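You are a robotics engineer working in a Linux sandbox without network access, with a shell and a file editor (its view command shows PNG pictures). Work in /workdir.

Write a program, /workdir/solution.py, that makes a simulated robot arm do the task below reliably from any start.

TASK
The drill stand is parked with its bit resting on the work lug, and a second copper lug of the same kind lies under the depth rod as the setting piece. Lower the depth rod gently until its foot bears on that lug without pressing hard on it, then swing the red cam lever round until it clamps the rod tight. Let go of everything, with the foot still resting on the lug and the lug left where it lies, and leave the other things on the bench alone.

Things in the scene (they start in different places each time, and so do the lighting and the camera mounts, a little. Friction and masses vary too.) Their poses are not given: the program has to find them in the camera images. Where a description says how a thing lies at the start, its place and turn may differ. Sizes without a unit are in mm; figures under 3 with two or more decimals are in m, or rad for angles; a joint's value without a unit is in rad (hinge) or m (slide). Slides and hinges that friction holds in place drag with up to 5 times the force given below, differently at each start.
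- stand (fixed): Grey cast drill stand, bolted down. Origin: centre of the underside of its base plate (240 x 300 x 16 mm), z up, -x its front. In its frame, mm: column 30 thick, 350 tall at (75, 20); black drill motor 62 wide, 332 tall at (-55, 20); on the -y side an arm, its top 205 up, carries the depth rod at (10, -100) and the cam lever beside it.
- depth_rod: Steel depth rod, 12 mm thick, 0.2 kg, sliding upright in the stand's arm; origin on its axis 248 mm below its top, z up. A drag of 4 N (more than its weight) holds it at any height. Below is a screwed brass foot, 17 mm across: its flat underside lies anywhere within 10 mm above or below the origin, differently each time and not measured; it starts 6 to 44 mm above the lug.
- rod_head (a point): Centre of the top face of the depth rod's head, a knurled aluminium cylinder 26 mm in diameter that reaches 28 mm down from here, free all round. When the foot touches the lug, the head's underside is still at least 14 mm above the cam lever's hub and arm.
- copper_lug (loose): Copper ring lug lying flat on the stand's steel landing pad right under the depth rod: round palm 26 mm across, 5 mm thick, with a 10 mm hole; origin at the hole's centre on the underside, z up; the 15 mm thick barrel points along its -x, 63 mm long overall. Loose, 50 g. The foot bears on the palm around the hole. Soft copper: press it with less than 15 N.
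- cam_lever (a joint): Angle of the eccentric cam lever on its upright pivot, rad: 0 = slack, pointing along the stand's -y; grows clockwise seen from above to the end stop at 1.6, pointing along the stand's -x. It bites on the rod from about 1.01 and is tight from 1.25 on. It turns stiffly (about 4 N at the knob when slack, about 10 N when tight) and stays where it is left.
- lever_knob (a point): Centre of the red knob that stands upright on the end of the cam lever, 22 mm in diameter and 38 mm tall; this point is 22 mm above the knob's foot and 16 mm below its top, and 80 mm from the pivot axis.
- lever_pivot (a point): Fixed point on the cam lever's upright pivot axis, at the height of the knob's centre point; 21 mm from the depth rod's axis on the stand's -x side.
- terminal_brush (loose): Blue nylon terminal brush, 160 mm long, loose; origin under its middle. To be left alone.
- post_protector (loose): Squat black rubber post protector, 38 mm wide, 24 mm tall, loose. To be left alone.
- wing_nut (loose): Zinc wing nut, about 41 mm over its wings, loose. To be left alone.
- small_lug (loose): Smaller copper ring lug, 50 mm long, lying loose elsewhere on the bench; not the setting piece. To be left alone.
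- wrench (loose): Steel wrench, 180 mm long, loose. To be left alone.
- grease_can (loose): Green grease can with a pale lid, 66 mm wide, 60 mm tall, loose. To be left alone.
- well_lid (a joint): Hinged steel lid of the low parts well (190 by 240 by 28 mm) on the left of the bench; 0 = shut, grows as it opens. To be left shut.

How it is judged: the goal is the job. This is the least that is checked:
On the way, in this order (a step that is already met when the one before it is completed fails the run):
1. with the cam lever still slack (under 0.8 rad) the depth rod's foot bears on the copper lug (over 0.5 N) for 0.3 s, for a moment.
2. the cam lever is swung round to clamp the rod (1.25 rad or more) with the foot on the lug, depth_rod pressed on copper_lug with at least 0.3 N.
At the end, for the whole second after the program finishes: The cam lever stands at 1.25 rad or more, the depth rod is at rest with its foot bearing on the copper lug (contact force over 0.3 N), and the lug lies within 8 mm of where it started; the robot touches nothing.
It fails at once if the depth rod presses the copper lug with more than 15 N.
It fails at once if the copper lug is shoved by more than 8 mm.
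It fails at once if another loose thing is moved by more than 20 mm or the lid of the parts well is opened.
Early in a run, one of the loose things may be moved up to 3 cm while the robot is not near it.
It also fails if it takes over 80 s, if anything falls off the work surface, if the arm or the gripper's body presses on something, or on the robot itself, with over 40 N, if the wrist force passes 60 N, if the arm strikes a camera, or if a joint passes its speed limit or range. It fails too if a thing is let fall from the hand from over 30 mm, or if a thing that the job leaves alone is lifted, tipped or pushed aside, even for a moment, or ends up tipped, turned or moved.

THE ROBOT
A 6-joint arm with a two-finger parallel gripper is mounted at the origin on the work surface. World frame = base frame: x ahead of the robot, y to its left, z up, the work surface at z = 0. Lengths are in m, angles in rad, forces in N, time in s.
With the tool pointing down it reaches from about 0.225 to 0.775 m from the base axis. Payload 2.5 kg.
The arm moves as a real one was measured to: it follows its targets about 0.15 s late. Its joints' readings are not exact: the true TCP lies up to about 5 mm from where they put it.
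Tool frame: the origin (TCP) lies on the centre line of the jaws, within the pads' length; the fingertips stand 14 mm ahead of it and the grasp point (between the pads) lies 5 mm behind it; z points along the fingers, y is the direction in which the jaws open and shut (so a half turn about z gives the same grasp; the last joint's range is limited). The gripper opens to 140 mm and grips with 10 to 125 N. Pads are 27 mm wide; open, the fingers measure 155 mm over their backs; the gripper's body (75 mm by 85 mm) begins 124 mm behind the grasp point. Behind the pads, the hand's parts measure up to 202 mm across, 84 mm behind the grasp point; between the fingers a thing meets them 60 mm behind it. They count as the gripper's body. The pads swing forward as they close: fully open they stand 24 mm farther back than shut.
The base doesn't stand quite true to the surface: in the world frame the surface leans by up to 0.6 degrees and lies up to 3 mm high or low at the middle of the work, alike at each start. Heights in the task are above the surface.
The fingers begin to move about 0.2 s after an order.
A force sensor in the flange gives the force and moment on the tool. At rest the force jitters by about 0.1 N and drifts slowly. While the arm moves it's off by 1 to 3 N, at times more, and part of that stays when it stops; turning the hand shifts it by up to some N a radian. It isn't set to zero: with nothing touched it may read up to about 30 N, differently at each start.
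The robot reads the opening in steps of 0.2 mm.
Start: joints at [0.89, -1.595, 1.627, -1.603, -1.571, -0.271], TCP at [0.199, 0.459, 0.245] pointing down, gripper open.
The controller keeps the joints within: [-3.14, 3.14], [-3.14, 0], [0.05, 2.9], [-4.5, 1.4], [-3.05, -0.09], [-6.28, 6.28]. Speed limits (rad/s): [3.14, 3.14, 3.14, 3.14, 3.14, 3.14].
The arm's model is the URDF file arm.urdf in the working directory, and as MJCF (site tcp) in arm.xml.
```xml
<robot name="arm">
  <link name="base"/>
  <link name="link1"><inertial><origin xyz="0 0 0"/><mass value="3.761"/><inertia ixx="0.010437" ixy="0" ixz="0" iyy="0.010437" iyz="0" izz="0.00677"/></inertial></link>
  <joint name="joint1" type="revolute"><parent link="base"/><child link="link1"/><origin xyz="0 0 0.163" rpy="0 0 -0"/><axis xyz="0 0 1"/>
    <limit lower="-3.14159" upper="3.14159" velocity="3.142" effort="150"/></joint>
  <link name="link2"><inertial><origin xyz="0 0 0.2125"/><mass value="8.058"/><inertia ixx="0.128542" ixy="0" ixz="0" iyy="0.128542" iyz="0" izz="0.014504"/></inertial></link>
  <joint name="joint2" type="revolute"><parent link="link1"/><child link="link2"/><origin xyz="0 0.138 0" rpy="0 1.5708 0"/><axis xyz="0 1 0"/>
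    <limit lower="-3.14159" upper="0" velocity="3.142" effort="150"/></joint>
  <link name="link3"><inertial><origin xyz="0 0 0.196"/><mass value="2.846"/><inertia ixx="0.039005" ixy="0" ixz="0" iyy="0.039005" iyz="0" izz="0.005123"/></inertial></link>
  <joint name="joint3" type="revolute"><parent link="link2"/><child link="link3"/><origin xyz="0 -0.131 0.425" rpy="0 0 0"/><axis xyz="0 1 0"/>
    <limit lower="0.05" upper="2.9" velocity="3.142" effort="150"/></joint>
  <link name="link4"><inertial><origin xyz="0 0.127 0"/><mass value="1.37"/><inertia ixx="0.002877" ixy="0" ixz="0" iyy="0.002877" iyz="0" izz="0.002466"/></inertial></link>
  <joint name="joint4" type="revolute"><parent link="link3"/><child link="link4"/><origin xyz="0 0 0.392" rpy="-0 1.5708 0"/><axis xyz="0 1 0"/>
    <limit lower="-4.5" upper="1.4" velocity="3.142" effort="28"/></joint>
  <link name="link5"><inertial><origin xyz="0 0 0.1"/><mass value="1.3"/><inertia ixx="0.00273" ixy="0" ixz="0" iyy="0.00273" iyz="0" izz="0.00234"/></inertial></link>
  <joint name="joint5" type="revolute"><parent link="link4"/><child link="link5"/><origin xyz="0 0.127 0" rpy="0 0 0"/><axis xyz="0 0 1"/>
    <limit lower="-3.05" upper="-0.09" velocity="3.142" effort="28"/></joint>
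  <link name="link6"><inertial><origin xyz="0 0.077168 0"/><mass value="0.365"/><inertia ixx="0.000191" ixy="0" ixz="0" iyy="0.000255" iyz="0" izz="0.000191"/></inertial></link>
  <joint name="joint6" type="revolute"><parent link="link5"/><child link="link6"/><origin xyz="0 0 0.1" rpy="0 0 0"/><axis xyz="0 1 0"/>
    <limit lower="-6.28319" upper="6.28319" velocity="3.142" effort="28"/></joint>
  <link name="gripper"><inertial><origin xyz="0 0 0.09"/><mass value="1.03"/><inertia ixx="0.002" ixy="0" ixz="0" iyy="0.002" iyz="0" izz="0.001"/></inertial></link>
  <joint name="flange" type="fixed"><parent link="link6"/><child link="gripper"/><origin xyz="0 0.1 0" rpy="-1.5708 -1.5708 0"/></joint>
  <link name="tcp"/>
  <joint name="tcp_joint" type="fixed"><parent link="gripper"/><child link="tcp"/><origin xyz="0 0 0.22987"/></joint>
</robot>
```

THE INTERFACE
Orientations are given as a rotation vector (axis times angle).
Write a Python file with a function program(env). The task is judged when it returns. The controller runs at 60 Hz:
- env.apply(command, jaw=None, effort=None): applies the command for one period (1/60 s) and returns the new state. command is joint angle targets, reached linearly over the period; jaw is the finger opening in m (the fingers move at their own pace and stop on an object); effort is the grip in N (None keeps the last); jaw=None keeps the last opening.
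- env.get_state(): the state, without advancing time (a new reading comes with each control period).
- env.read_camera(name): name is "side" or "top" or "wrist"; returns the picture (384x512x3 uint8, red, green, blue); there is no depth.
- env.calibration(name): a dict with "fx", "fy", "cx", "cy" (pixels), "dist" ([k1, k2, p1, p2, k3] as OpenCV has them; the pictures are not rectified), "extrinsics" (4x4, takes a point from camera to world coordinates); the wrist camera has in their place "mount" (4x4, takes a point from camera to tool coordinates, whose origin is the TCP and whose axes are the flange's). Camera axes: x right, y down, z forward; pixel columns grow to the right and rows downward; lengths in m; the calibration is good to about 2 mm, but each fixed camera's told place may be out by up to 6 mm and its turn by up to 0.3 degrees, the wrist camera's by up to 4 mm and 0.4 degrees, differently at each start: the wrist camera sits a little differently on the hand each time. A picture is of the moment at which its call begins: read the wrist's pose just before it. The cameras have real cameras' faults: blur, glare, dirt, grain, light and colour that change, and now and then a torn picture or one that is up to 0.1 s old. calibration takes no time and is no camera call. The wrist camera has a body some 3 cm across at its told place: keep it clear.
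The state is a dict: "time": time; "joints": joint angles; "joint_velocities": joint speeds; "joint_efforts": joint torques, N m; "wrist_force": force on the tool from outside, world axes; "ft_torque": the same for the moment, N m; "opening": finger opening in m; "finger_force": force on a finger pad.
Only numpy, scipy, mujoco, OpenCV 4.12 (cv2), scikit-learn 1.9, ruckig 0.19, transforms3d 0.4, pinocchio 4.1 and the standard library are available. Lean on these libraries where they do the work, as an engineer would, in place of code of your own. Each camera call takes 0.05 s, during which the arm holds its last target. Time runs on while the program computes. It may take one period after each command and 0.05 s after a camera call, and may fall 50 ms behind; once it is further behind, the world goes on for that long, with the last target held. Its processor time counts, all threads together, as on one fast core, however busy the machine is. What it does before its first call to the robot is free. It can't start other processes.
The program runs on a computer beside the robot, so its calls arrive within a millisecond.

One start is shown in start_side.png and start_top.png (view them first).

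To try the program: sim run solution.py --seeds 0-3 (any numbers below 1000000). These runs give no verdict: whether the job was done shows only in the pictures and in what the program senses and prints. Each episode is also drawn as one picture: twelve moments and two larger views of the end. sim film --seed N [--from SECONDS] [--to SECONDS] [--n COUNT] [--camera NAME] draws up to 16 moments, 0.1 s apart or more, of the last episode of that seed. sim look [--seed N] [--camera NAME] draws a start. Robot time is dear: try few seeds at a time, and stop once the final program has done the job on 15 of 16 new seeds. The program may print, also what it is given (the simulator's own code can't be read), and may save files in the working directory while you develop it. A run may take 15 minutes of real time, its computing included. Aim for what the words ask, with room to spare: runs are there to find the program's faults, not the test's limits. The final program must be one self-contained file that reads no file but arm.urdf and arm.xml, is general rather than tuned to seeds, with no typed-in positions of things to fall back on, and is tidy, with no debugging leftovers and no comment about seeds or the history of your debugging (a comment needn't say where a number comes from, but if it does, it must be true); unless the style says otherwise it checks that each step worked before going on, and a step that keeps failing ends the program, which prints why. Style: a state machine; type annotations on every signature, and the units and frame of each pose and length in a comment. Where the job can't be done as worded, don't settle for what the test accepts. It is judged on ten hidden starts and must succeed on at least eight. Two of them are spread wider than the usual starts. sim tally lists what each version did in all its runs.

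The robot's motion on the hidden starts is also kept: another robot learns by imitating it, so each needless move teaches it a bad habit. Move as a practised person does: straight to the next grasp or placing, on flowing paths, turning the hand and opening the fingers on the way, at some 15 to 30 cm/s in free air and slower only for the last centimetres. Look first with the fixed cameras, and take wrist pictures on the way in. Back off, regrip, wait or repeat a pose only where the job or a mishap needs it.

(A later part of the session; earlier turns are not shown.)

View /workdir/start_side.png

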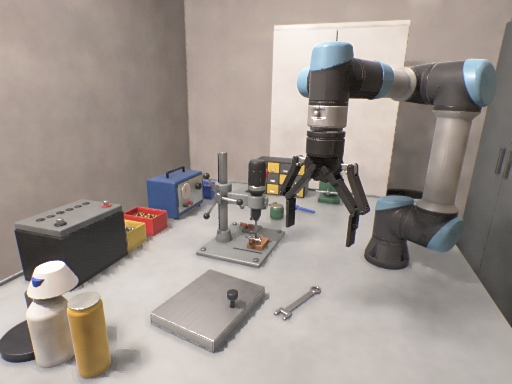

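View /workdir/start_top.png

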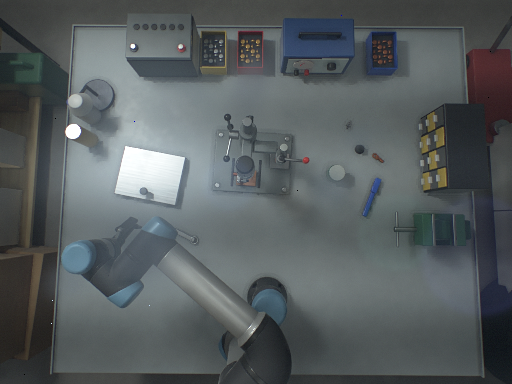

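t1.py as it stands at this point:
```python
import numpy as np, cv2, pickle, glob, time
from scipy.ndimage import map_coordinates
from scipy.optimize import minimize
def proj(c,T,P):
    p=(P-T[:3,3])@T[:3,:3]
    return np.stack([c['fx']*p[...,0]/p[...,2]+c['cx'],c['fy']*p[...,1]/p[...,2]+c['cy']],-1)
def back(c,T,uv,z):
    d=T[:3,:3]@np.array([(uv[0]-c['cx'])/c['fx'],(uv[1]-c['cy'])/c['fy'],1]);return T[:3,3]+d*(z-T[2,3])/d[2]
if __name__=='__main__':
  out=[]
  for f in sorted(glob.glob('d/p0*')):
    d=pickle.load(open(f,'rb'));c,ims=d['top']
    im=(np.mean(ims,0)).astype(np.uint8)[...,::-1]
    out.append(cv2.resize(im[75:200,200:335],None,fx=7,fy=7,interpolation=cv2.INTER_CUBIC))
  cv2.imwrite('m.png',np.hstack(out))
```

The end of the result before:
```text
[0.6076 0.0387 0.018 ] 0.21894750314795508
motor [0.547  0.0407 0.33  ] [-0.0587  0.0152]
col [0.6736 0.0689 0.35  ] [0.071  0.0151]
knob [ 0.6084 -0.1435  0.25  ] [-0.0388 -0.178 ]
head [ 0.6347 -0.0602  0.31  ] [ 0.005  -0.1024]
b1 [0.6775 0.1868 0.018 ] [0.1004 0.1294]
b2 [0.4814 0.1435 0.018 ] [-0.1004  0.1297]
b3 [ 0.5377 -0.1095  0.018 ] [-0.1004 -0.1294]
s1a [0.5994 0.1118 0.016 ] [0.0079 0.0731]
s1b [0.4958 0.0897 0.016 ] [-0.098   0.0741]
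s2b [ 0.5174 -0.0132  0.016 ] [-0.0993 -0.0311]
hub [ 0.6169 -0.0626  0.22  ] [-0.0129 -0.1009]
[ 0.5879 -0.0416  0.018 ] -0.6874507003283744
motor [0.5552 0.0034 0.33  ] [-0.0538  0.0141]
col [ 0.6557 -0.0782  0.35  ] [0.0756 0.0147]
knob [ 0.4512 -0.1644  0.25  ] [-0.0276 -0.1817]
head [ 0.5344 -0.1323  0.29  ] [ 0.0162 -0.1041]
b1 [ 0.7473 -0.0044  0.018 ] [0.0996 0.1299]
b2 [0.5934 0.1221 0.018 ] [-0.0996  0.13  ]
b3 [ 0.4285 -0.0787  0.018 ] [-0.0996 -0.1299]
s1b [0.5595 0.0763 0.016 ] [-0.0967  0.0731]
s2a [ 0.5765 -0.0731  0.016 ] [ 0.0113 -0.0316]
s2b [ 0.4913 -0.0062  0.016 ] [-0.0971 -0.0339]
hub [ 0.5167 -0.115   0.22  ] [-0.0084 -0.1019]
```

```bash
cd /workdir; cat > p1.py <<'E'
import numpy as np, cv2, pickle, time, mujoco
from scipy.spatial.transform import Rotation as Rot
M=mujoco.MjModel.from_xml_path('arm.xml');D=mujoco.MjData(M)
def fk(q):
    D.qpos[:]=q;mujoco.mj_kinematics(M,D);T=np.eye(4);T[:3,:3]=D.site_xmat[0].reshape(3,3);T[:3,3]=D.site_xpos[0];return T
def down(y): return np.array([[np.cos(y),np.sin(y),0],[np.sin(y),-np.cos(y),0],[0,0,-1]])
def ik(p,q):
    q=q.copy();J=np.zeros((6,6))
    for _ in range(3):
        T=fk(q);mujoco.mj_comPos(M,D);mujoco.mj_jacSite(M,D,J[:3],J[3:],0)
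        q+=np.linalg.solve(J,np.r_[p[:3]-T[:3,3],Rot.from_matrix(down(p[3])@T[:3,:3].T).as_rotvec()])
    return q
class A:
    def __init__(s,env):
        s.env=env;s.s=env.get_state();s.q=np.array(s.s['joints']);T=fk(s.q);s.p=np.r_[T[:3,3],np.arctan2(T[1,0],T[0,0])];s.log=[];s.pics=[]
    def step(s,p,jaw=None,eff=None):
        s.p=np.array(p);s.q=ik(s.p,s.q);s.s=s.env.apply(s.q,jaw,eff)
        s.log.append(np.r_[s.s['time'],s.p,fk(s.s['joints'])[:3,3],s.s['wrist_force'],s.s['opening'],s.s['finger_force']])
    def go(s,p,T,jaw=None,eff=None):
        a=s.p.copy();n=int(T*60)
        for i in range(1,n+1):
            u=i/n;s.step(a+(np.array(p)-a)*u**3*(10-15*u+6*u*u),jaw,eff)
    def pic(s,n='wrist'):
        T=fk(s.env.get_state()['joints']);s.pics.append((n,T,s.env.read_camera(n)))
    def save(s,f):
        pickle.dump(dict(log=np.array(s.log),pics=s.pics,cal={n:s.env.calibration(n) for n in('top','side','wrist')}),open(f,'wb'))
E
cp p1.py base.py; cat >> p1.py <<'E'
def program(env):
    a=A(env);o=np.array([.6076,.0387]);y=.219
    R=np.array([[np.cos(y),-np.sin(y)],[np.sin(y),np.cos(y)]])
    P=lambda x,yy,z,t:np.r_[o+R@[x,yy],z,y+t]
    a.go([.3,.35,.40,.6],1.5,0.0,40)
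    for p,T in [(P(-.2,0,.39,-.5),2),(P(-.17,-.1,.30,-1.0),1.2),(P(-.1,-.1,.38,-1.57),1.2),(P(.01,-.1,.36,-1.57),1.2),(P(-.011,-.18,.33,-1.57),1.2),(P(-.011,-.27,.22,0),2),(P(-.011,-.27,.10,0),1.2)]:
        a.go(p,T);a.go(p,.4);a.pic()
    a.save('d/s1.pkl')
E
sim run p1.py --seeds 1; python -c "
import pickle,cv2,numpy as np
d=pickle.load(open('d/s1.pkl','rb'));ims=[(255*(p[2][...,::-1]/255)**.6).astype(np.uint8) for p in d['pics']];ims+=[ims[0]*0]*2
cv2.imwrite('m.png',np.vstack([np.hstack(ims[i:i+3]) for i in (0,3,6)]))
"; python -c "import matplotlib"
```

View /workdir/m.png

```text
seed 1: ran (15.95 s)
  peaks (forces smoothed over 0.04 s; joint_speed as a share of its limit): {'wrist_N': 0.89, 'joint_speed': 0.49}
seed 1 drawn, picture: /workdir/pics/film_3_1.png
1 run
Traceback (most recent call last):
  File "<string>", line 1, in <module>
    import matplotlib
ModuleNotFoundError: No module named 'matplotlib'
```

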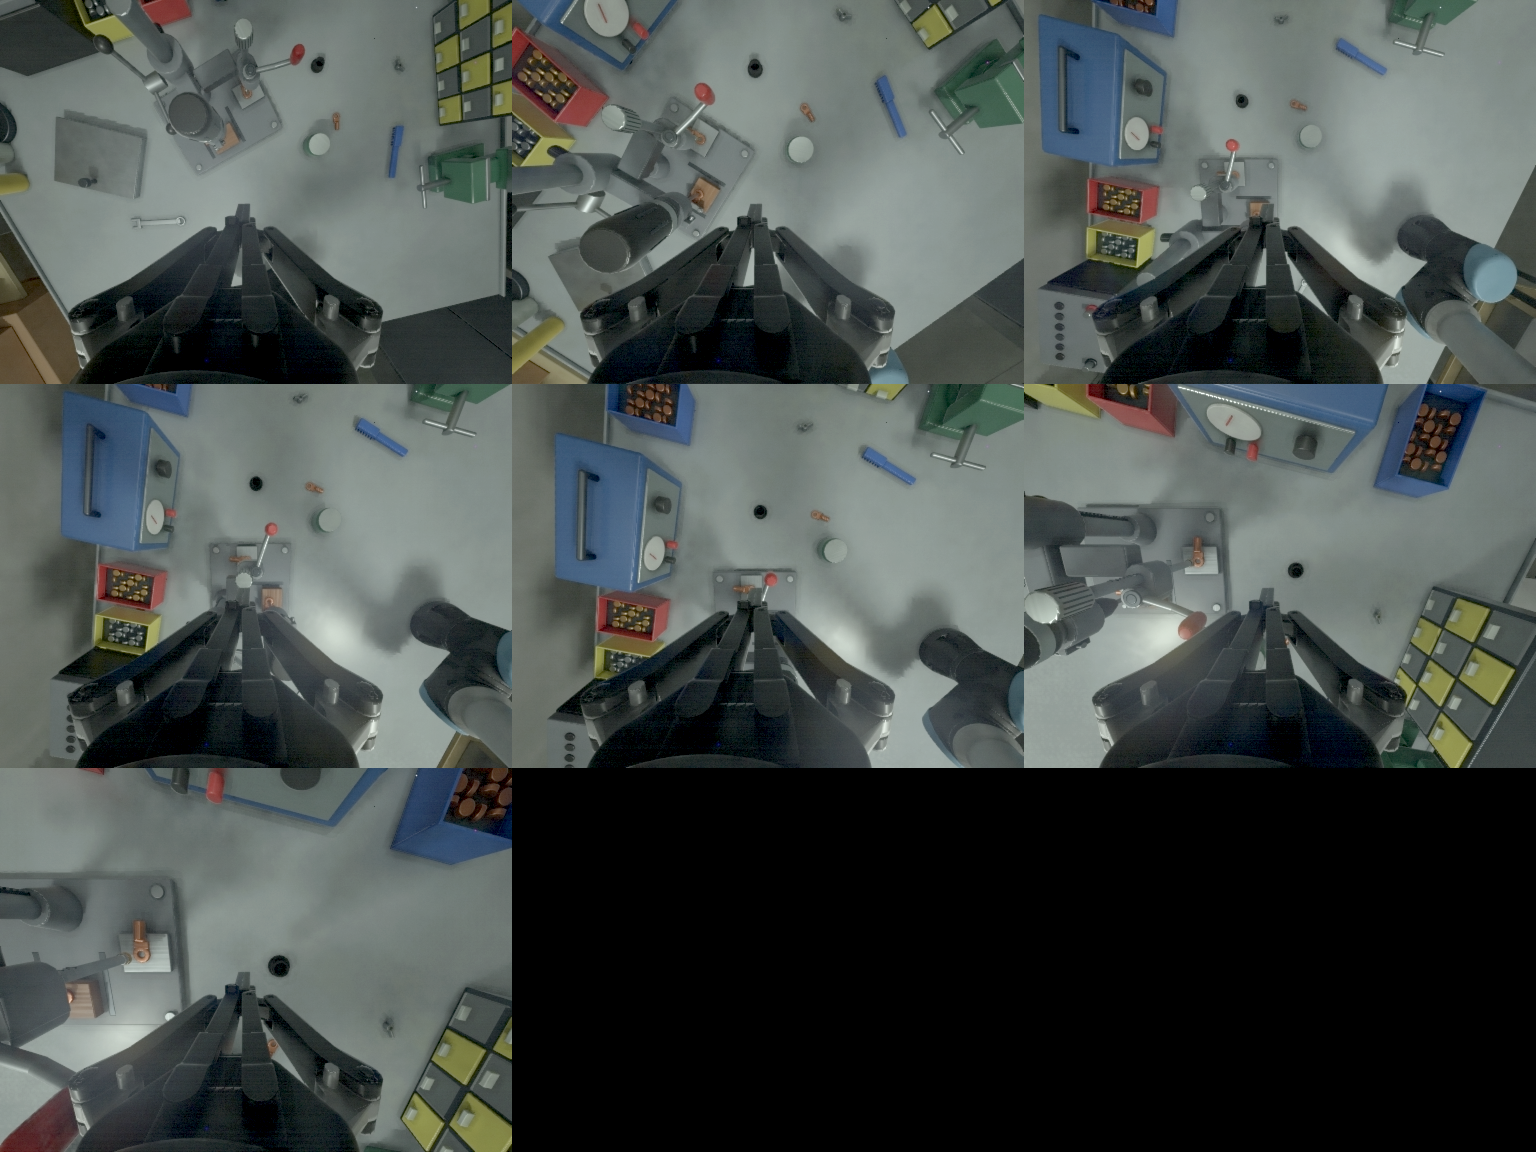

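```bash
cd /workdir; cat > t3.py <<'E'
from t1 import *
np.set_printoptions(precision=4,suppress=True)
d=pickle.load(open('d/s1.pkl','rb'));c=d['cal']['wrist']
rows=[]
for P in ([.6084,-.1435,.245],[.6347,-.0602,.31]):
  r=[]
  for n,T,im in d['pics'][:6]:
    uv=proj(c,T@c['mount'],np.array(P));print(uv)
    x=cv2.getRectSubPix((255*(im[...,::-1]/255)**.7).astype(np.uint8),(61,61),tuple(uv));x=cv2.resize(x,None,fx=5,fy=5,interpolation=cv2.INTER_CUBIC);cv2.circle(x,(152,152),2,(0,255,0));r.append(x)
  rows.append(np.hstack(r))
cv2.imwrite('m.png',np.vstack(rows))
A=0;b=0
for n,T,im in d['pics'][:6]:
    C=T@c['mount'];uv=proj(c,C,np.array([.6084,-.1435,.245]));f=im.astype(float)
    m=((f[...,0]>1.6*f[...,1])&(f[...,0]>25)).astype(np.uint8);k,l,st,ce=cv2.connectedComponentsWithStats(m)
    i=min([i for i in range(1,k) if st[i,4]>40],key=lambda i:np.linalg.norm(ce[i]-uv));print(ce[i],st[i])
    v=back(c,C,ce[i],0)-C[:3,3];v/=np.linalg.norm(v);Q=np.eye(3)-np.outer(v,v);A=A+Q;b=b+Q@C[:3,3]
P=np.linalg.solve(A,b);print(P)
for n,T,im in d['pics'][:6]:print(proj(c,T@c['mount'],P))
L=d['log'];np.set_printoptions(linewidth=200);print(L[:420:8])
E
python t3.py
```

View /workdir/m.png

View /workdir/pics/film_3_1.png

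```text
[294.8309  59.2556]
[194.943  102.4778]
[214.3043 149.7152]
[276.7927 149.4892]
[264.8784 199.4138]
[160.5851 246.4595]
[240.6978  33.1503]
[102.1176 127.3582]
[179.6739 198.8358]
[250.74  202.137]
[235.3415 263.9149]
[ -0.6576 233.6505]
[296.9163  53.5025] [290  44  15  21 203]
[191.6456  92.9684] [183  83  18  21 285]
[207.7155 144.819 ] [202 139  13  12 116]
[270.906  144.7179] [265 139  12  13 117]
[258.4646 195.0866] [253 189  12  13 127]
[162.3676 246.7941] [156 241  13  12  68]
[ 0.6176 -0.1488  0.2512]
[297.5035  50.2977]
[190.8191  92.4536]
[208.995  145.4589]
[272.6743 144.9591]
[260.2832 195.9639]
[163.8148 242.4123]
[[  0.0167   0.1992   0.4586   0.2452   1.161    0.1992   0.4586   0.2452   2.5234 -16.48    -7.3751   0.1401   0.    ]
 [  0.15     0.2001   0.4577   0.2465   1.1562   0.1993   0.4585   0.2453   2.2799 -15.775   -7.3074   0.1401   0.    ]
 [  0.2833   0.2042   0.4532   0.2529   1.1331   0.2004   0.4572   0.2471   2.6513 -15.2612  -8.0112   0.1218   0.    ]
 [  0.4167   0.2128   0.444    0.2661   1.0853   0.2047   0.4526   0.2536   1.7987 -14.5915  -7.6364   0.0886   0.    ]
 [  0.55     0.2256   0.4302   0.2857   1.0142   0.2132   0.4435   0.2666   2.5028 -13.8375  -7.111    0.0552   0.    ]
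 [  0.6833   0.2412   0.4133   0.3098   0.927    0.2259   0.4302   0.2858   1.6559 -14.9452  -9.3118   0.0217   0.    ]
 [  0.8167   0.258    0.3953   0.3354   0.834    0.2413   0.4139   0.3093   1.3779 -14.9212  -8.6383   0.       0.    ]
 [  0.95     0.2736   0.3784   0.3595   0.7468   0.2577   0.3964   0.3345   1.8113 -16.007   -7.4601   0.       0.    ]
 [  1.0833   0.2864   0.3647   0.3791   0.6757   0.2731   0.3798   0.3581   0.0345 -16.1852  -6.299    0.       0.    ]
 [  1.2167   0.295    0.3554   0.3923   0.6279   0.2856   0.3661   0.3775   1.1455 -16.4669  -7.0637   0.       0.    ]
 [  1.35     0.2991   0.3509   0.3987   0.6048   0.2942   0.3567   0.3907   1.0111 -17.044   -6.5569   0.       0.    ]
 [  1.4833   0.3      0.35     0.4      0.6      0.2985   0.3518   0.3975   1.4504 -16.5383  -6.5647   0.       0.    ]
 [  1.6167   0.3002   0.3494   0.4      0.5984   0.2998   0.3503   0.3995   0.9058 -15.5395  -7.5185   0.       0.    ]
 [  1.75     0.3018   0.3443   0.3998   0.5859   0.3004   0.3489   0.3999   0.4234 -15.8826  -7.5276   0.       0.    ]
 [  1.8833   0.3058   0.3317   0.3995   0.5544   0.3021   0.3434   0.3997  -0.0133 -14.9695  -6.1742   0.       0.    ]
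 [  2.0167   0.3126   0.3101   0.3989   0.5009   0.3062   0.3307   0.3994  -0.0458 -15.3552  -7.8307   0.       0.    ]
 [  2.15     0.3222   0.2799   0.398    0.4258   0.3131   0.3094   0.3989   0.5234 -13.482   -7.9533   0.       0.    ]
 [  2.2833   0.3341   0.2425   0.397    0.3329   0.3228   0.2796   0.3981   1.5226 -14.9386  -5.6938   0.       0.    ]
 [  2.4167   0.3474   0.2002   0.3958   0.228    0.3347   0.2429   0.3971  -0.1701 -17.4654  -5.8865   0.       0.    ]
 [  2.55     0.3614   0.156    0.3945   0.1183   0.348    0.2013   0.3959  -0.5685 -15.1025  -8.5403   0.       0.    ]
 [  2.6833   0.3751   0.113    0.3933   0.0114   0.3619   0.1578   0.3947  -0.8024 -17.5553  -5.8564   0.       0.    ]
 [  2.8167   0.3874   0.0741   0.3922  -0.0851   0.3754   0.1154   0.3934  -2.1561 -16.8938  -5.3382   0.       0.    ]
 [  2.95     0.3976   0.0419   0.3913  -0.165    0.3874   0.0768   0.3923  -3.4975 -17.0145  -6.7728   0.       0.    ]
 [  3.0833   0.4051   0.0181   0.3906  -0.2242   0.3973   0.0447   0.3914  -2.0215 -16.3952  -8.748    0.       0.    ]
 [  3.2167   0.4098   0.0033   0.3902  -0.261    0.4047   0.0206   0.3907  -0.6771 -15.5432  -8.1162   0.       0.    ]
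 [  3.35     0.412   -0.0034   0.39    -0.2777   0.4093   0.0053   0.3902  -2.9058 -16.7877  -7.7897   0.       0.    ]
 [  3.4833   0.4124  -0.0047   0.39    -0.281    0.4116  -0.0021   0.39    -1.1845 -15.3299  -7.531    0.       0.    ]
 [  3.6167   0.4124  -0.0048   0.39    -0.281    0.4122  -0.0043   0.39    -1.2169 -14.92    -7.9893   0.       0.    ]
 [  3.75     0.4124  -0.0048   0.39    -0.281    0.4124  -0.0047   0.39    -1.2331 -14.8122  -7.9166   0.       0.    ]
 [  3.8833   0.4124  -0.0048   0.39    -0.281    0.4124  -0.0047   0.39    -1.3878 -14.7377  -7.8572   0.       0.    ]
 [  4.0667   0.4128  -0.0055   0.3893  -0.285    0.4124  -0.0048   0.39    -1.3949 -14.3274  -7.6701   0.       0.    ]
 [  4.2      0.4157  -0.0106   0.3842  -0.3133   0.4131  -0.006    0.3888  -2.2412 -15.2563  -7.0597   0.       0.    ]
 [  4.3333   0.4221  -0.022    0.3729  -0.3759   0.4162  -0.0114   0.3835  -2.8303 -15.1483  -5.7629   0.       0.    ]
 [  4.4667   0.4313  -0.0386   0.3566  -0.4667   0.4226  -0.0225   0.3726  -2.3132 -14.3484  -6.9978   0.       0.    ]
 [  4.6      0.4418  -0.0574   0.338   -0.5699   0.4316  -0.0385   0.3568  -1.0525 -15.3984  -5.3874   0.       0.    ]
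 [  4.7333   0.4516  -0.0748   0.3208  -0.6656   0.4417  -0.0566   0.3388  -1.5384 -14.4794  -5.7104   0.       0.    ]
 [  4.8667   0.4588  -0.0877   0.308   -0.7363   0.4511  -0.0735   0.322   -2.0037 -14.0566  -7.4369   0.       0.    ]
 [  5.       0.4626  -0.0944   0.3014  -0.773    0.4581  -0.0862   0.3094  -3.5545 -15.3748  -6.5799   0.       0.    ]
 [  5.1333   0.4634  -0.0958   0.3     -0.781    0.4618  -0.0931   0.3026  -1.7652 -13.9552  -6.9252   0.       0.    ]
 [  5.2667   0.4634  -0.0958   0.3     -0.781    0.4631  -0.0954   0.3004  -2.6336 -13.3002  -7.3602   0.       0.    ]
 [  5.4      0.4634  -0.0958   0.3     -0.781    0.4633  -0.0958   0.3001  -2.8417 -13.8031  -6.8343   0.       0.    ]
 [  5.5333   0.4634  -0.0958   0.3     -0.781    0.4634  -0.0958   0.3     -2.663  -13.6551  -6.4605   0.       0.    ]
 [  5.7167   0.4639  -0.0957   0.3006  -0.7855   0.4634  -0.0958   0.3     -3.051  -13.5659  -6.9614   0.       0.    ]
 [  5.85     0.4678  -0.0949   0.3052  -0.8178   0.4643  -0.0956   0.3011  -3.2983 -13.9949  -7.5315   0.       0.    ]
 [  5.9833   0.4764  -0.093    0.3152  -0.8892   0.4683  -0.0947   0.3059  -5.3489 -15.0417  -8.2393   0.       0.    ]
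 [  6.1167   0.4888  -0.0902   0.3297  -0.9927   0.4767  -0.0929   0.3157  -3.1415 -12.8486  -7.9104   0.       0.    ]
 [  6.25     0.5029  -0.0871   0.3462  -1.1103   0.4888  -0.0903   0.3298  -3.1718 -11.9531  -6.4522   0.       0.    ]
 [  6.3833   0.5159  -0.0841   0.3615  -1.2194   0.5024  -0.0873   0.3458  -3.8836 -12.5137  -7.7799   0.       0.    ]
 [  6.5167   0.5256  -0.082    0.3728  -1.3      0.5151  -0.0845   0.3606  -2.9737 -13.2107  -7.1422   0.       0.    ]
 [  6.65     0.5306  -0.0809   0.3787  -1.3419   0.5246  -0.0824   0.3717  -2.583  -12.8652  -6.9856   0.       0.    ]
 [  6.7833   0.5317  -0.0806   0.38    -1.351    0.5298  -0.0811   0.3776  -3.2775 -11.769   -7.481    0.       0.    ]
 [  6.9167   0.5317  -0.0806   0.38    -1.351    0.5314  -0.0807   0.3795  -3.099  -11.667   -7.8067   0.       0.    ]
 [  7.05     0.5317  -0.0806   0.38    -1.351    0.5317  -0.0807   0.3799  -2.0945 -12.2143  -7.7035   0.       0.    ]]
```

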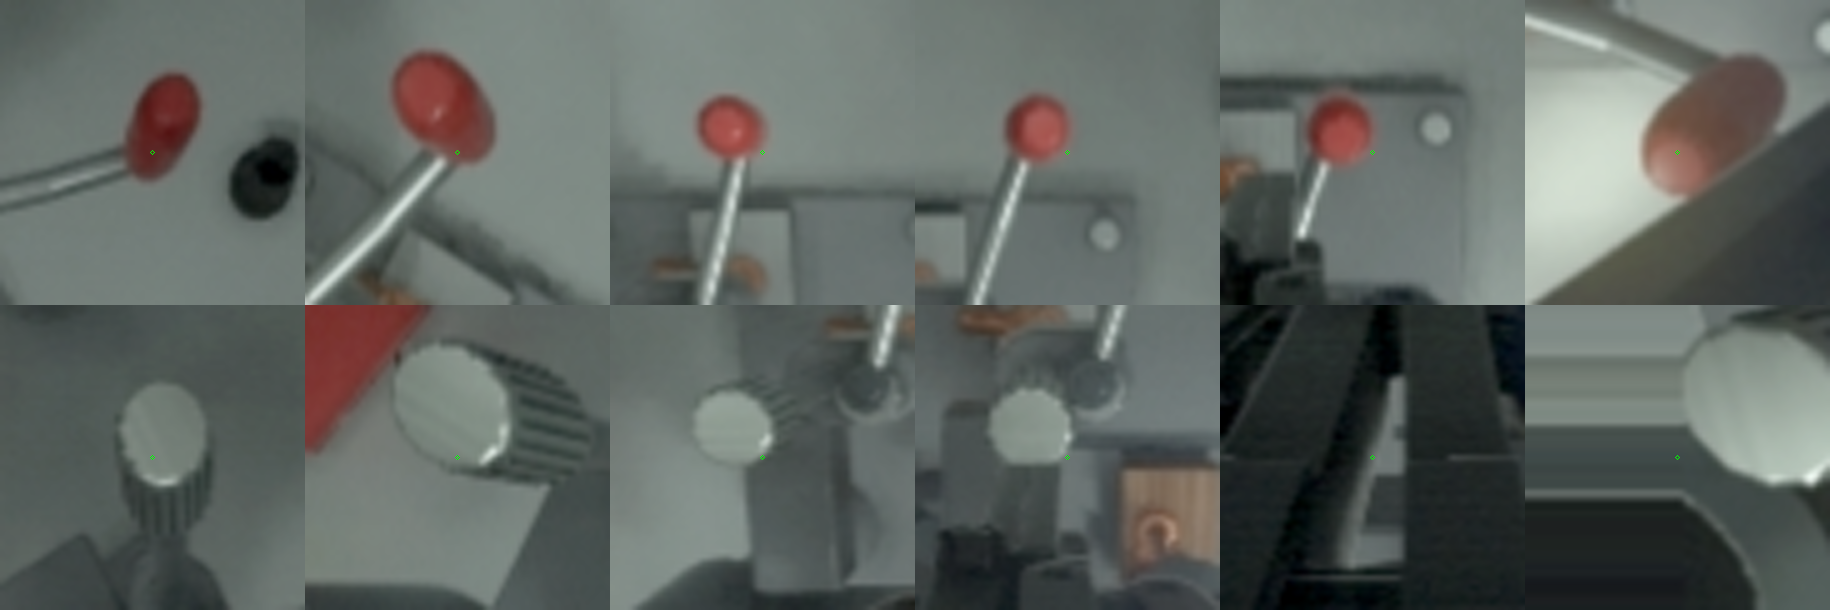

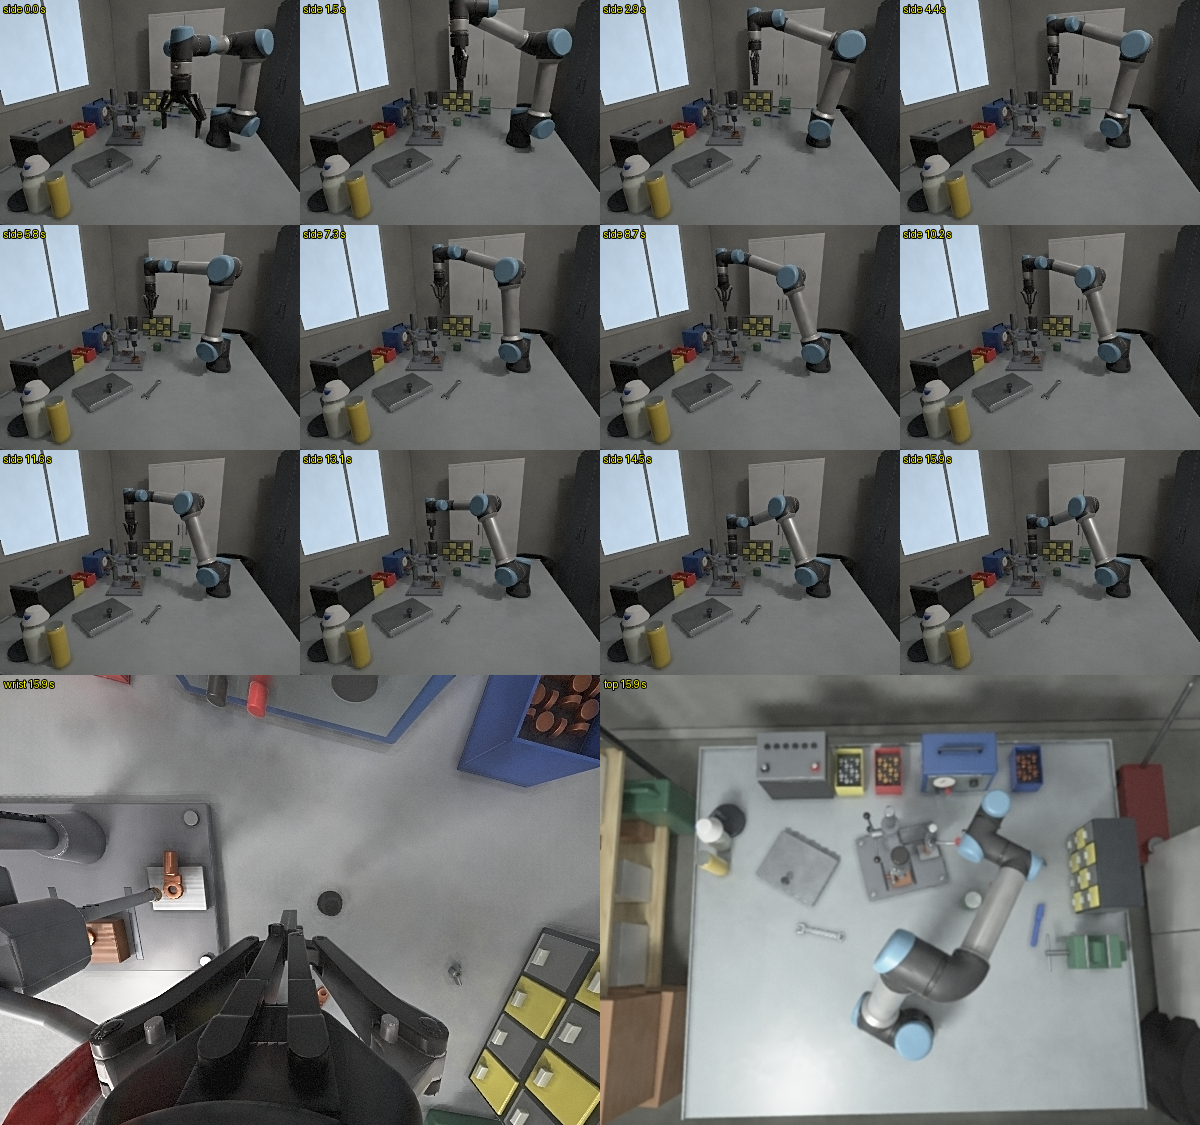

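```bash
cd /workdir; cat > t4.py <<'E'
from t1 import *
from scipy.optimize import least_squares
from scipy.spatial.transform import Rotation as Rot
np.set_printoptions(precision=4,suppress=True)
d=pickle.load(open('d/s1.pkl','rb'));c=d['cal']['wrist']
K=[[296.9,53.5],[191.6,92.97],[207.7,144.8],[270.9,144.7],[258.5,195.1]]
H=np.array([[240.6978,33.1503],[102.1176,127.3582],[179.6739,198.8358],[250.74,202.137]])+(np.array([[162,434],[452-305,405],[733-610,427],[1031-915,427]])-[152,457])/5
def r(x):
    E=np.eye(4);E[:3,3]=x[6:9];E[:3,:3]=Rot.from_rotvec(x[9:12]).as_matrix()
    o=[]
    for P,U in((x[:3],K),(x[3:6],H)):
        for u,p in zip(U,d['pics']):o+=list((proj(c,p[1]@E@c['mount'],P)-u)/.4)
    return np.r_[o,x[6:9]/.003,x[9:12]/.005]
s=least_squares(r,np.r_[.6,-.14,.25,.63,-.06,.3,np.zeros(6)]);print(s.x,s.fun*.4)
E
python t4.py
```

```text
[ 0.6176 -0.1519  0.2471  0.6439 -0.0681  0.3043  0.0018  0.0032 -0.
 -0.0037  0.0034 -0.0044] [ 0.001  -0.2668 -0.1164  0.1468  0.3393  0.1375 -0.0016 -0.0199 -0.0303
 -0.2265  0.0953  0.0548  0.0011  0.0355 -0.1349  0.1386 -0.0138 -0.106
  0.2393  0.4232 -0.     -0.2958  0.2734 -0.3517]
```

```bash
cd /workdir; cp base.py p2.py; cat >> p2.py <<'E'
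def program(env):
    a=A(env);y=.219;rod=np.array([.6439,-.0681]);piv=np.array([.6234,-.0727]);t=y-np.pi/2
    a.go([.3,.35,.40,.6],1.2,0.0,60)
    a.go([.55,-.1,.39,t],2);a.go([*rod,.328,t],1.2);a.go(a.p,.4)
    f0=a.s['wrist_force'][2];F=[]
    while a.p[2]>.27:
        a.step(a.p-[0,0,.005/60,0]);F.append(a.s['wrist_force'][2]-f0)
        if a.p[2]<.311 and F[-1]>np.median(F[-40:-10])+4:break
    a.go(a.p,1);a.pic();a.pic('side')
    a.go([*rod,.32,t],1.5)
    k=lambda th,z:np.r_[piv+.08*np.array([np.cos(t-th),np.sin(t-th)]),z,t-th]
    th=t-np.arctan2(-.0792,-.0058)
    a.go(k(th,.31),1,.05,30);a.go(k(th,.250),1);a.go(a.p,.3);a.pic();a.go(a.p,.8,0,30);a.pic()
    f0=a.s['wrist_force']
    while th<1.45 and np.linalg.norm(a.s['wrist_force']-f0)<50:
        th+=.4/60;a.step(k(th,.25))
    a.go(a.p,.5);a.pic();a.go(a.p,.6,.05);a.pic();a.go(k(th,.35),1);a.go(a.p,.3);a.pic()
    a.save('d/s2.pkl')
E
cat > pl.py <<'E'
import numpy as np,cv2
def plot(t,ys,w=1500,h=300,title=''):
    im=np.full((h,w,3),255,np.uint8);lo=min(y.min() for y in ys);hi=max(y.max() for y in ys)+1e-9
    X=lambda t:50+(t-T0)/(T1-T0)*(w-60);Y=lambda y:h-20-(y-lo)/(hi-lo)*(h-35);T0,T1=t[0],t[-1]
    st=10**np.floor(np.log10((hi-lo)/2));st*=1 if (hi-lo)/st<10 else 2
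    for v in np.arange(np.ceil(lo/st)*st,hi,st):cv2.line(im,(50,int(Y(v))),(w,int(Y(v))),(220,)*3);cv2.putText(im,'%g'%round(v,4),(2,int(Y(v))),0,.4,0)
    for v in np.arange(np.ceil(T0),T1):cv2.line(im,(int(X(v)),0),(int(X(v)),h),(220,)*3);cv2.putText(im,'%g'%v,(int(X(v)),h-3),0,.4,0)
    for y,c in zip(ys,[(0,0,255),(0,160,0),(255,0,0),(0,0,0)]):cv2.polylines(im,[np.c_[X(t),Y(y)].astype(np.int32)],0,c,1,cv2.LINE_AA)
    cv2.putText(im,title,(60,14),0,.5,0)
    return im
E
sim run p2.py --seeds 1; python -c "
import pickle;from pl import *
d=pickle.load(open('d/s2.pkl','rb'));L=d['log'];L=L[L[:,0]>4.6];t=L[:,0];F=L[:,8:11]-L[5,8:11]
cv2.imwrite('m.png',np.vstack([plot(t,F.T,h=500),plot(t,[L[:,3],L[:,7]]),plot(t,[L[:,12]*1e3,L[:,13]])]))
ims=[(255*(p[2][...,::-1]/255)**.6).astype(np.uint8) for p in d['pics'] if p[0]=='wrist'];ims=[cv2.resize(i[140:280,170:330],None,fx=3,fy=3) for i in ims]
cv2.imwrite('m2.png',np.vstack([np.hstack(ims[i:i+3]) for i in (0,3)]))
i=np.argmax((np.diff(L[:,3])==0)&(L[1:,3]<.311));np.set_printoptions(precision=3,suppress=True);print(np.c_[t,L[:,3]*1e3,L[:,7]*1e3,F][i-20:i+30])
"
```

View /workdir/m.png

View /workdir/m2.png

```text
seed 1: ran (26.22 s)
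  peaks (forces smoothed over 0.04 s; joint_speed as a share of its limit): {'wrist_N': 9.96, 'joint_speed': 0.32}
seed 1 drawn, picture: /workdir/pics/film_4_1.png
1 run
Traceback (most recent call last):
  File "<string>", line 4, in <module>
    cv2.imwrite('m.png',np.vstack([plot(t,F.T,h=500),plot(t,[L[:,3],L[:,7]]),plot(t,[L[:,12]*1e3,L[:,13]])]))
                                                                                                 ~^^^^^^
IndexError: index 13 is out of bounds for axis 1 with size 13
```

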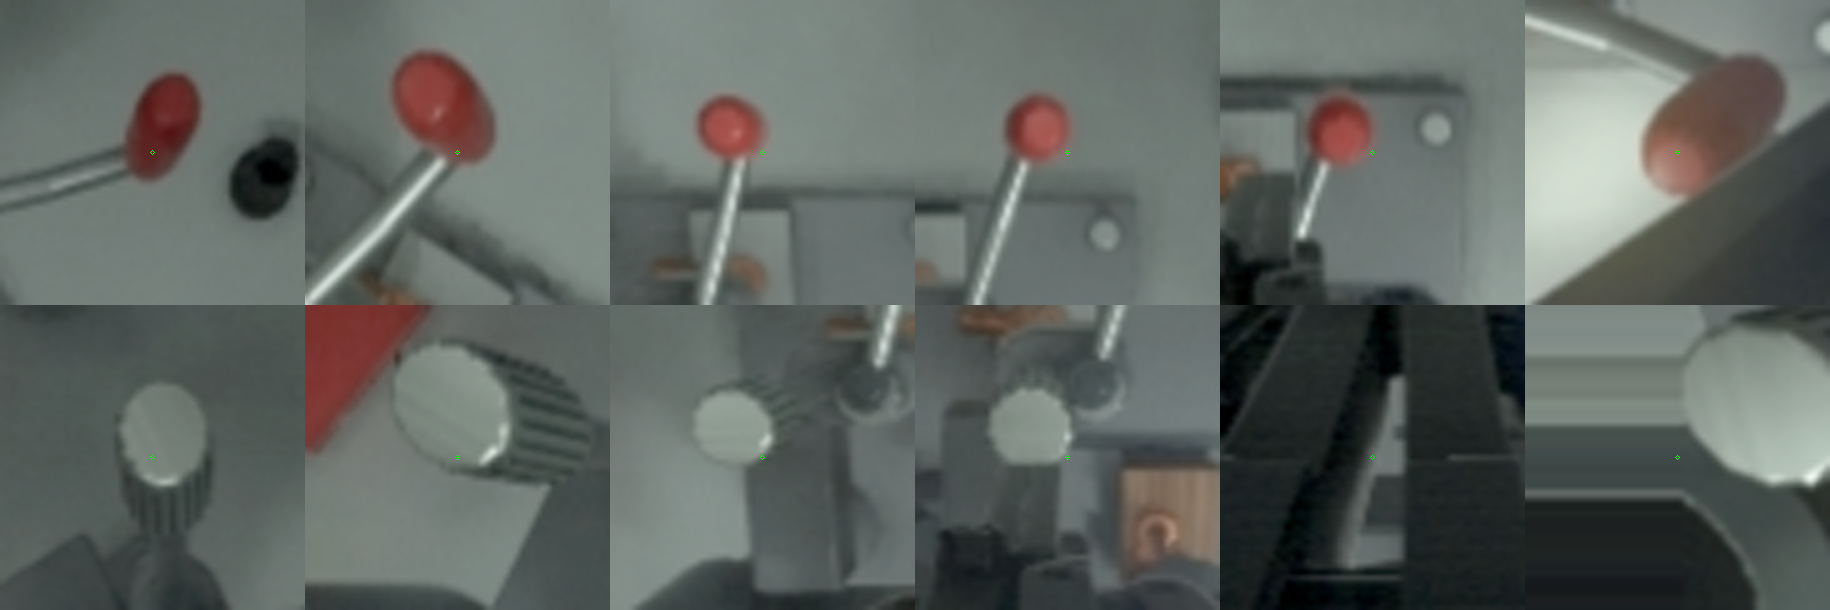

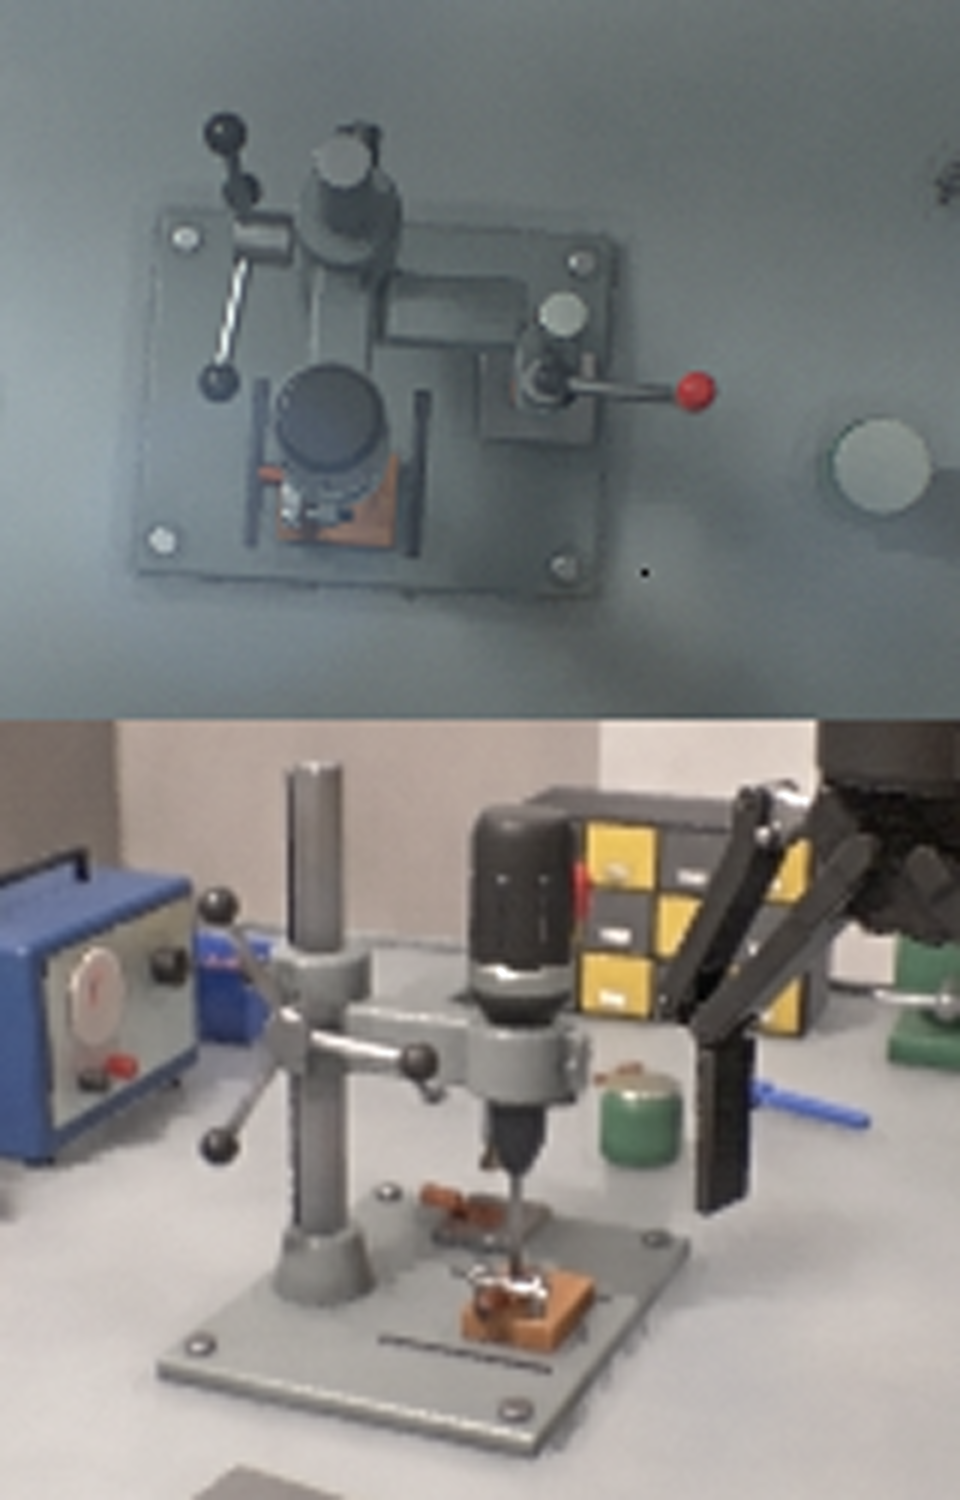

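```bash
cd /workdir; cat > t5.py <<'E'
import pickle,sys;from pl import *
d=pickle.load(open(sys.argv[1],'rb'));L=d['log'];L=L[L[:,0]>4.6];t=L[:,0];F=L[:,8:11]-L[5,8:11]
cv2.imwrite('m.png',np.vstack([plot(t,F.T,h=500),plot(t,[L[:,3],L[:,7]]),plot(t,[np.clip((L[:,7]-L[:,3])*1e3,-1,2)]),plot(t,[L[:,11]*1e3,L[:,12]],h=150)]))
ims=[(255*(p[2][...,::-1]/255)**.6).astype(np.uint8) for p in d['pics'] if p[0]=='wrist'];ims=[cv2.resize(i[140:280,170:330],None,fx=3,fy=3) for i in ims]
cv2.imwrite('m2.png',np.vstack([np.hstack(ims[i:i+3]) for i in (0,3)]))
i=np.argmax((np.diff(L[:,3])==0)&(L[1:,3]<.311));np.set_printoptions(precision=3,suppress=True);print(np.c_[t,L[:,3]*1e3,L[:,7]*1e3,F][i-20:i+30])
E
python t5.py d/s2.pkl
```

View /workdir/m.png

View /workdir/m2.png

```text
[[ 13.333 285.333 286.239   2.109   1.555   2.253]
 [ 13.35  285.25  286.146   2.291   1.479   2.275]
 [ 13.367 285.167 286.062   2.305   1.48    2.542]
 [ 13.383 285.083 285.99    2.015   1.686   2.21 ]
 [ 13.4   285.    285.899   2.043   1.125   2.377]
 [ 13.417 284.917 285.816   1.927   1.192   2.235]
 [ 13.433 284.833 285.733   1.991   1.465   2.388]
 [ 13.45  284.75  285.648   2.076   0.957   2.395]
 [ 13.467 284.667 285.576   2.217   1.236   2.602]
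 [ 13.483 284.583 285.491   1.987   1.192   2.357]
 [ 13.5   284.5   285.406   1.913   1.492   2.478]
 [ 13.517 284.417 285.321   2.096   1.752   2.525]
 [ 13.533 284.333 285.244   2.115   1.559   2.49 ]
 [ 13.55  284.25  285.153   2.294   1.591   2.369]
 [ 13.567 284.167 285.068   2.275   1.344   2.453]
 [ 13.583 284.083 284.983   1.698   1.271   2.253]
 [ 13.6   284.    284.912   2.436   1.47    4.674]
 [ 13.617 283.917 284.874   1.638   1.599   4.818]
 [ 13.633 283.833 284.871   1.404   1.438   5.323]
 [ 13.65  283.75  284.849   1.597   1.811   6.224]
 [ 13.667 283.667 284.833   1.485   1.811   6.915]
 [ 13.683 283.667 284.808   1.235   1.84    7.346]
 [ 13.7   283.667 284.801   0.739   1.871   7.893]
 [ 13.717 283.667 284.783   0.252   1.748   8.569]
 [ 13.733 283.667 284.784   0.497   2.042   9.133]
 [ 13.75  283.667 284.777   0.494   1.982   9.512]
 [ 13.767 283.667 284.767   0.524   2.131   9.553]
 [ 13.783 283.667 284.76    0.292   2.071   9.711]
 [ 13.8   283.667 284.76    0.393   2.128   9.925]
 [ 13.817 283.667 284.758   0.41    2.138   9.847]
 [ 13.833 283.667 284.766   0.487   1.883  10.025]
 [ 13.85  283.667 284.757   0.265   2.167   9.956]
 [ 13.867 283.667 284.756   0.527   2.343  10.085]
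 [ 13.883 283.667 284.75    0.282   2.01   10.205]
 [ 13.9   283.667 284.761   0.251   2.293  10.232]
 [ 13.917 283.667 284.746   0.205   2.328  10.362]
 [ 13.933 283.667 284.758   0.186   2.262  10.36 ]
 [ 13.95  283.667 284.755   0.16    2.066  10.374]
 [ 13.967 283.667 284.758   0.008   2.016  10.05 ]
 [ 13.983 283.667 284.759   0.257   2.186  10.506]
 [ 14.    283.667 284.741   0.366   2.188  10.367]
 [ 14.017 283.667 284.747   0.241   2.1    10.081]
 [ 14.033 283.667 284.745   0.32    2.429  10.165]
 [ 14.05  283.667 284.751   0.352   2.318  10.235]
 [ 14.067 283.667 284.753   0.14    2.032  10.507]
 [ 14.083 283.667 284.753   0.234   2.292  10.485]
 [ 14.1   283.667 284.753  -0.096   2.333  10.384]
 [ 14.117 283.667 284.748   0.265   2.006  10.231]
 [ 14.133 283.667 284.76   -0.003   2.272  10.186]
 [ 14.15  283.667 284.747   0.317   2.103  10.218]]
```

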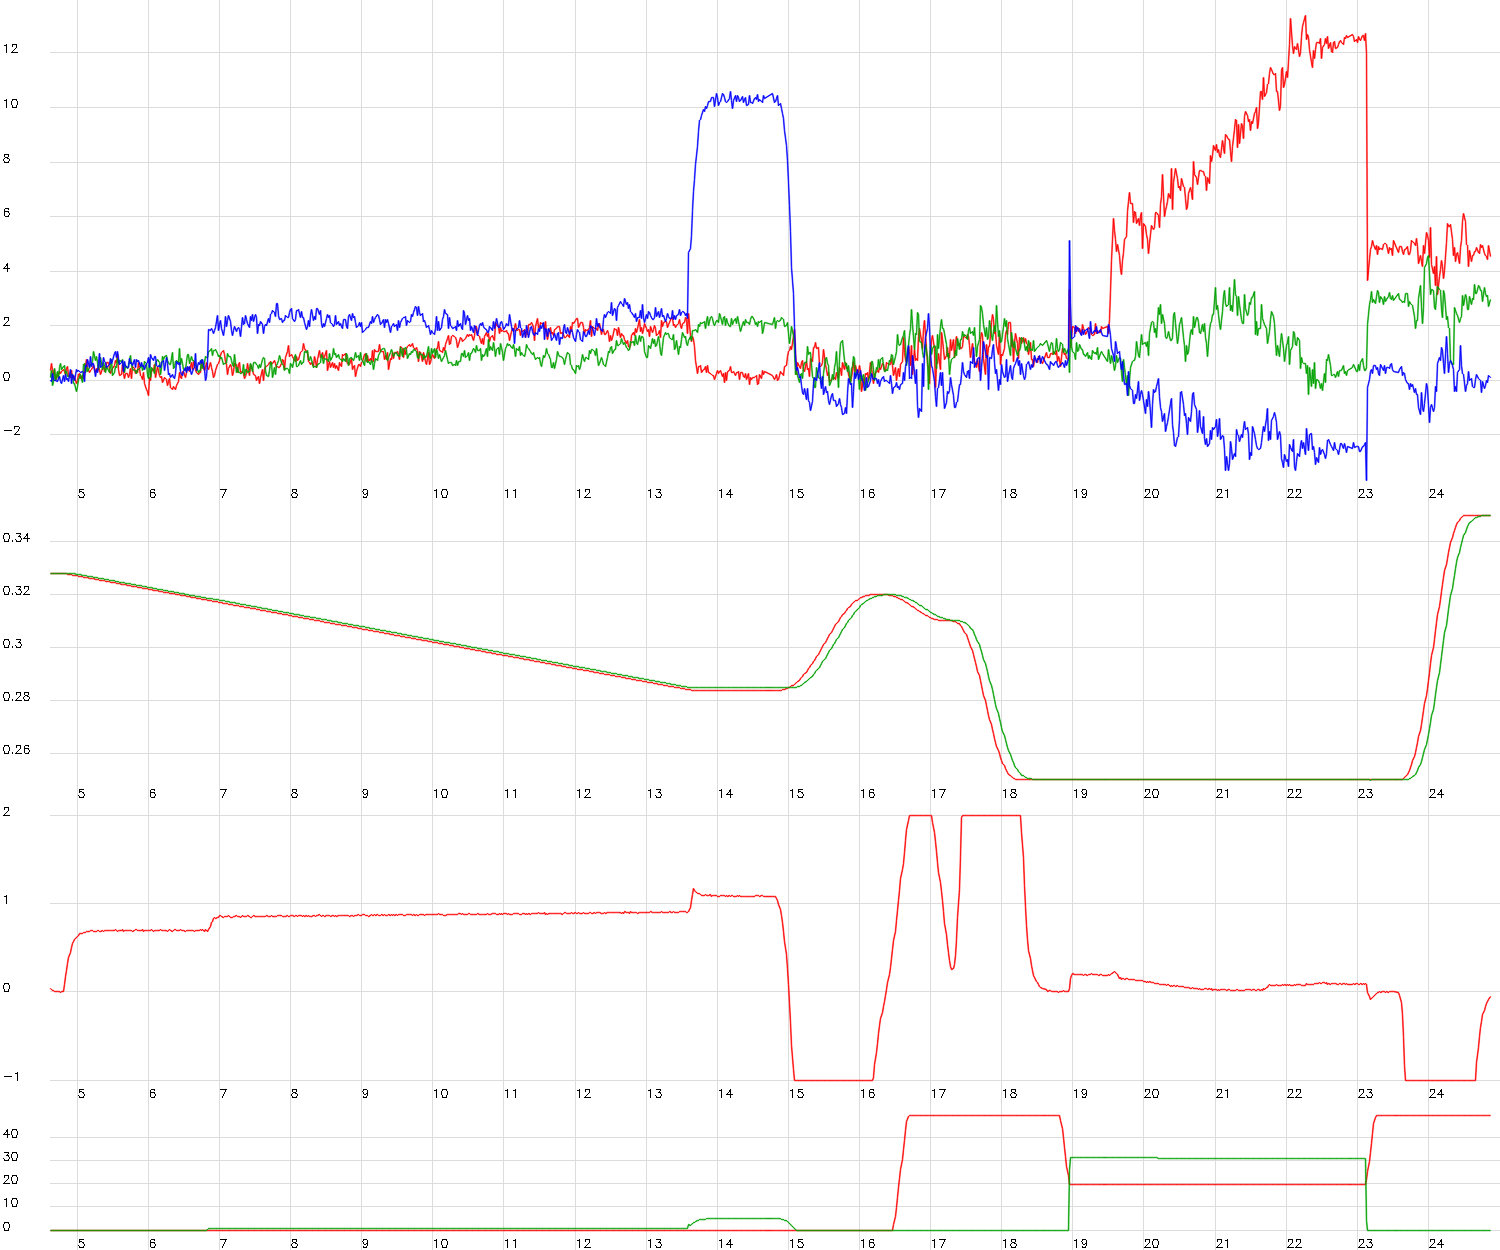

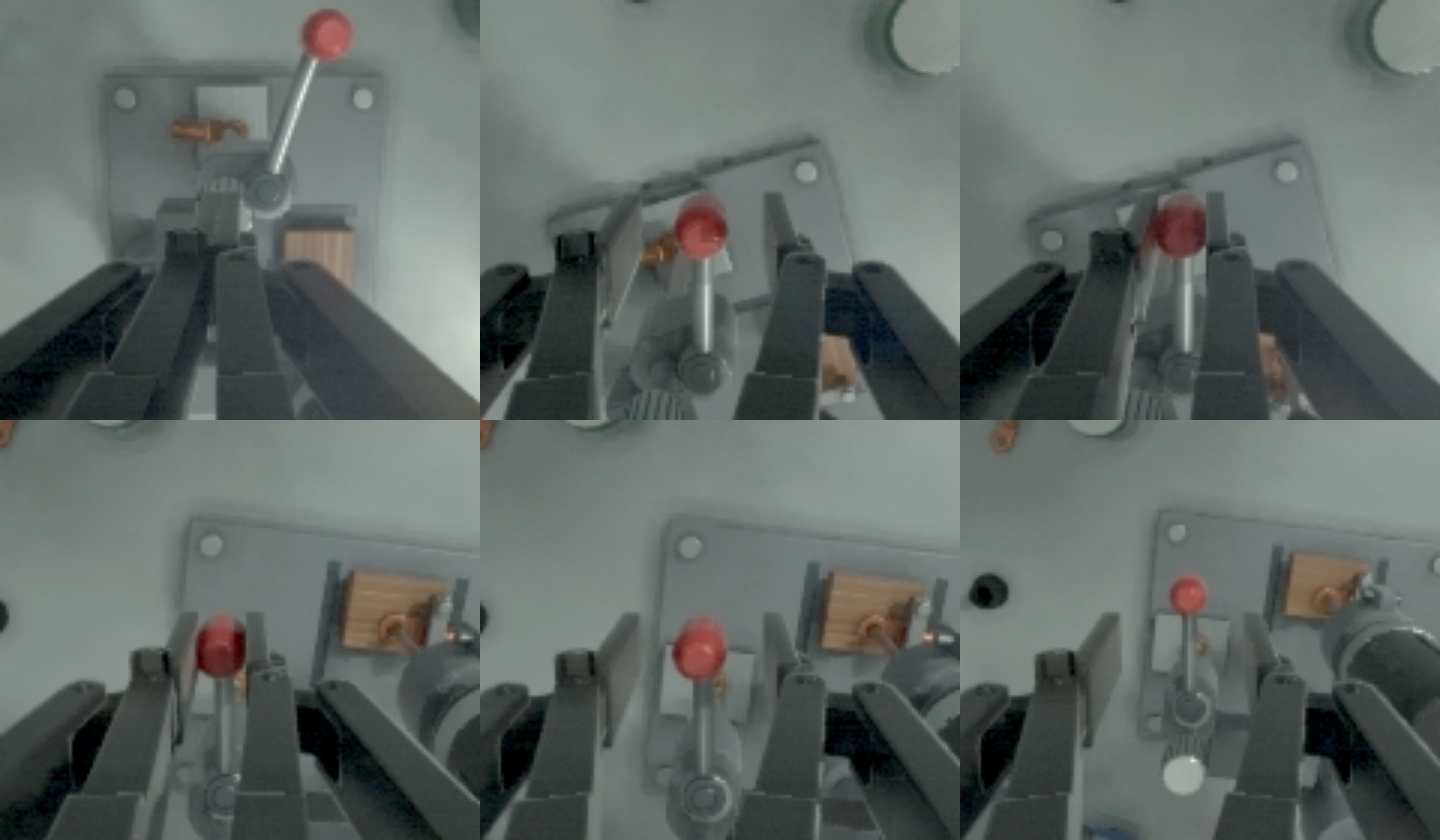

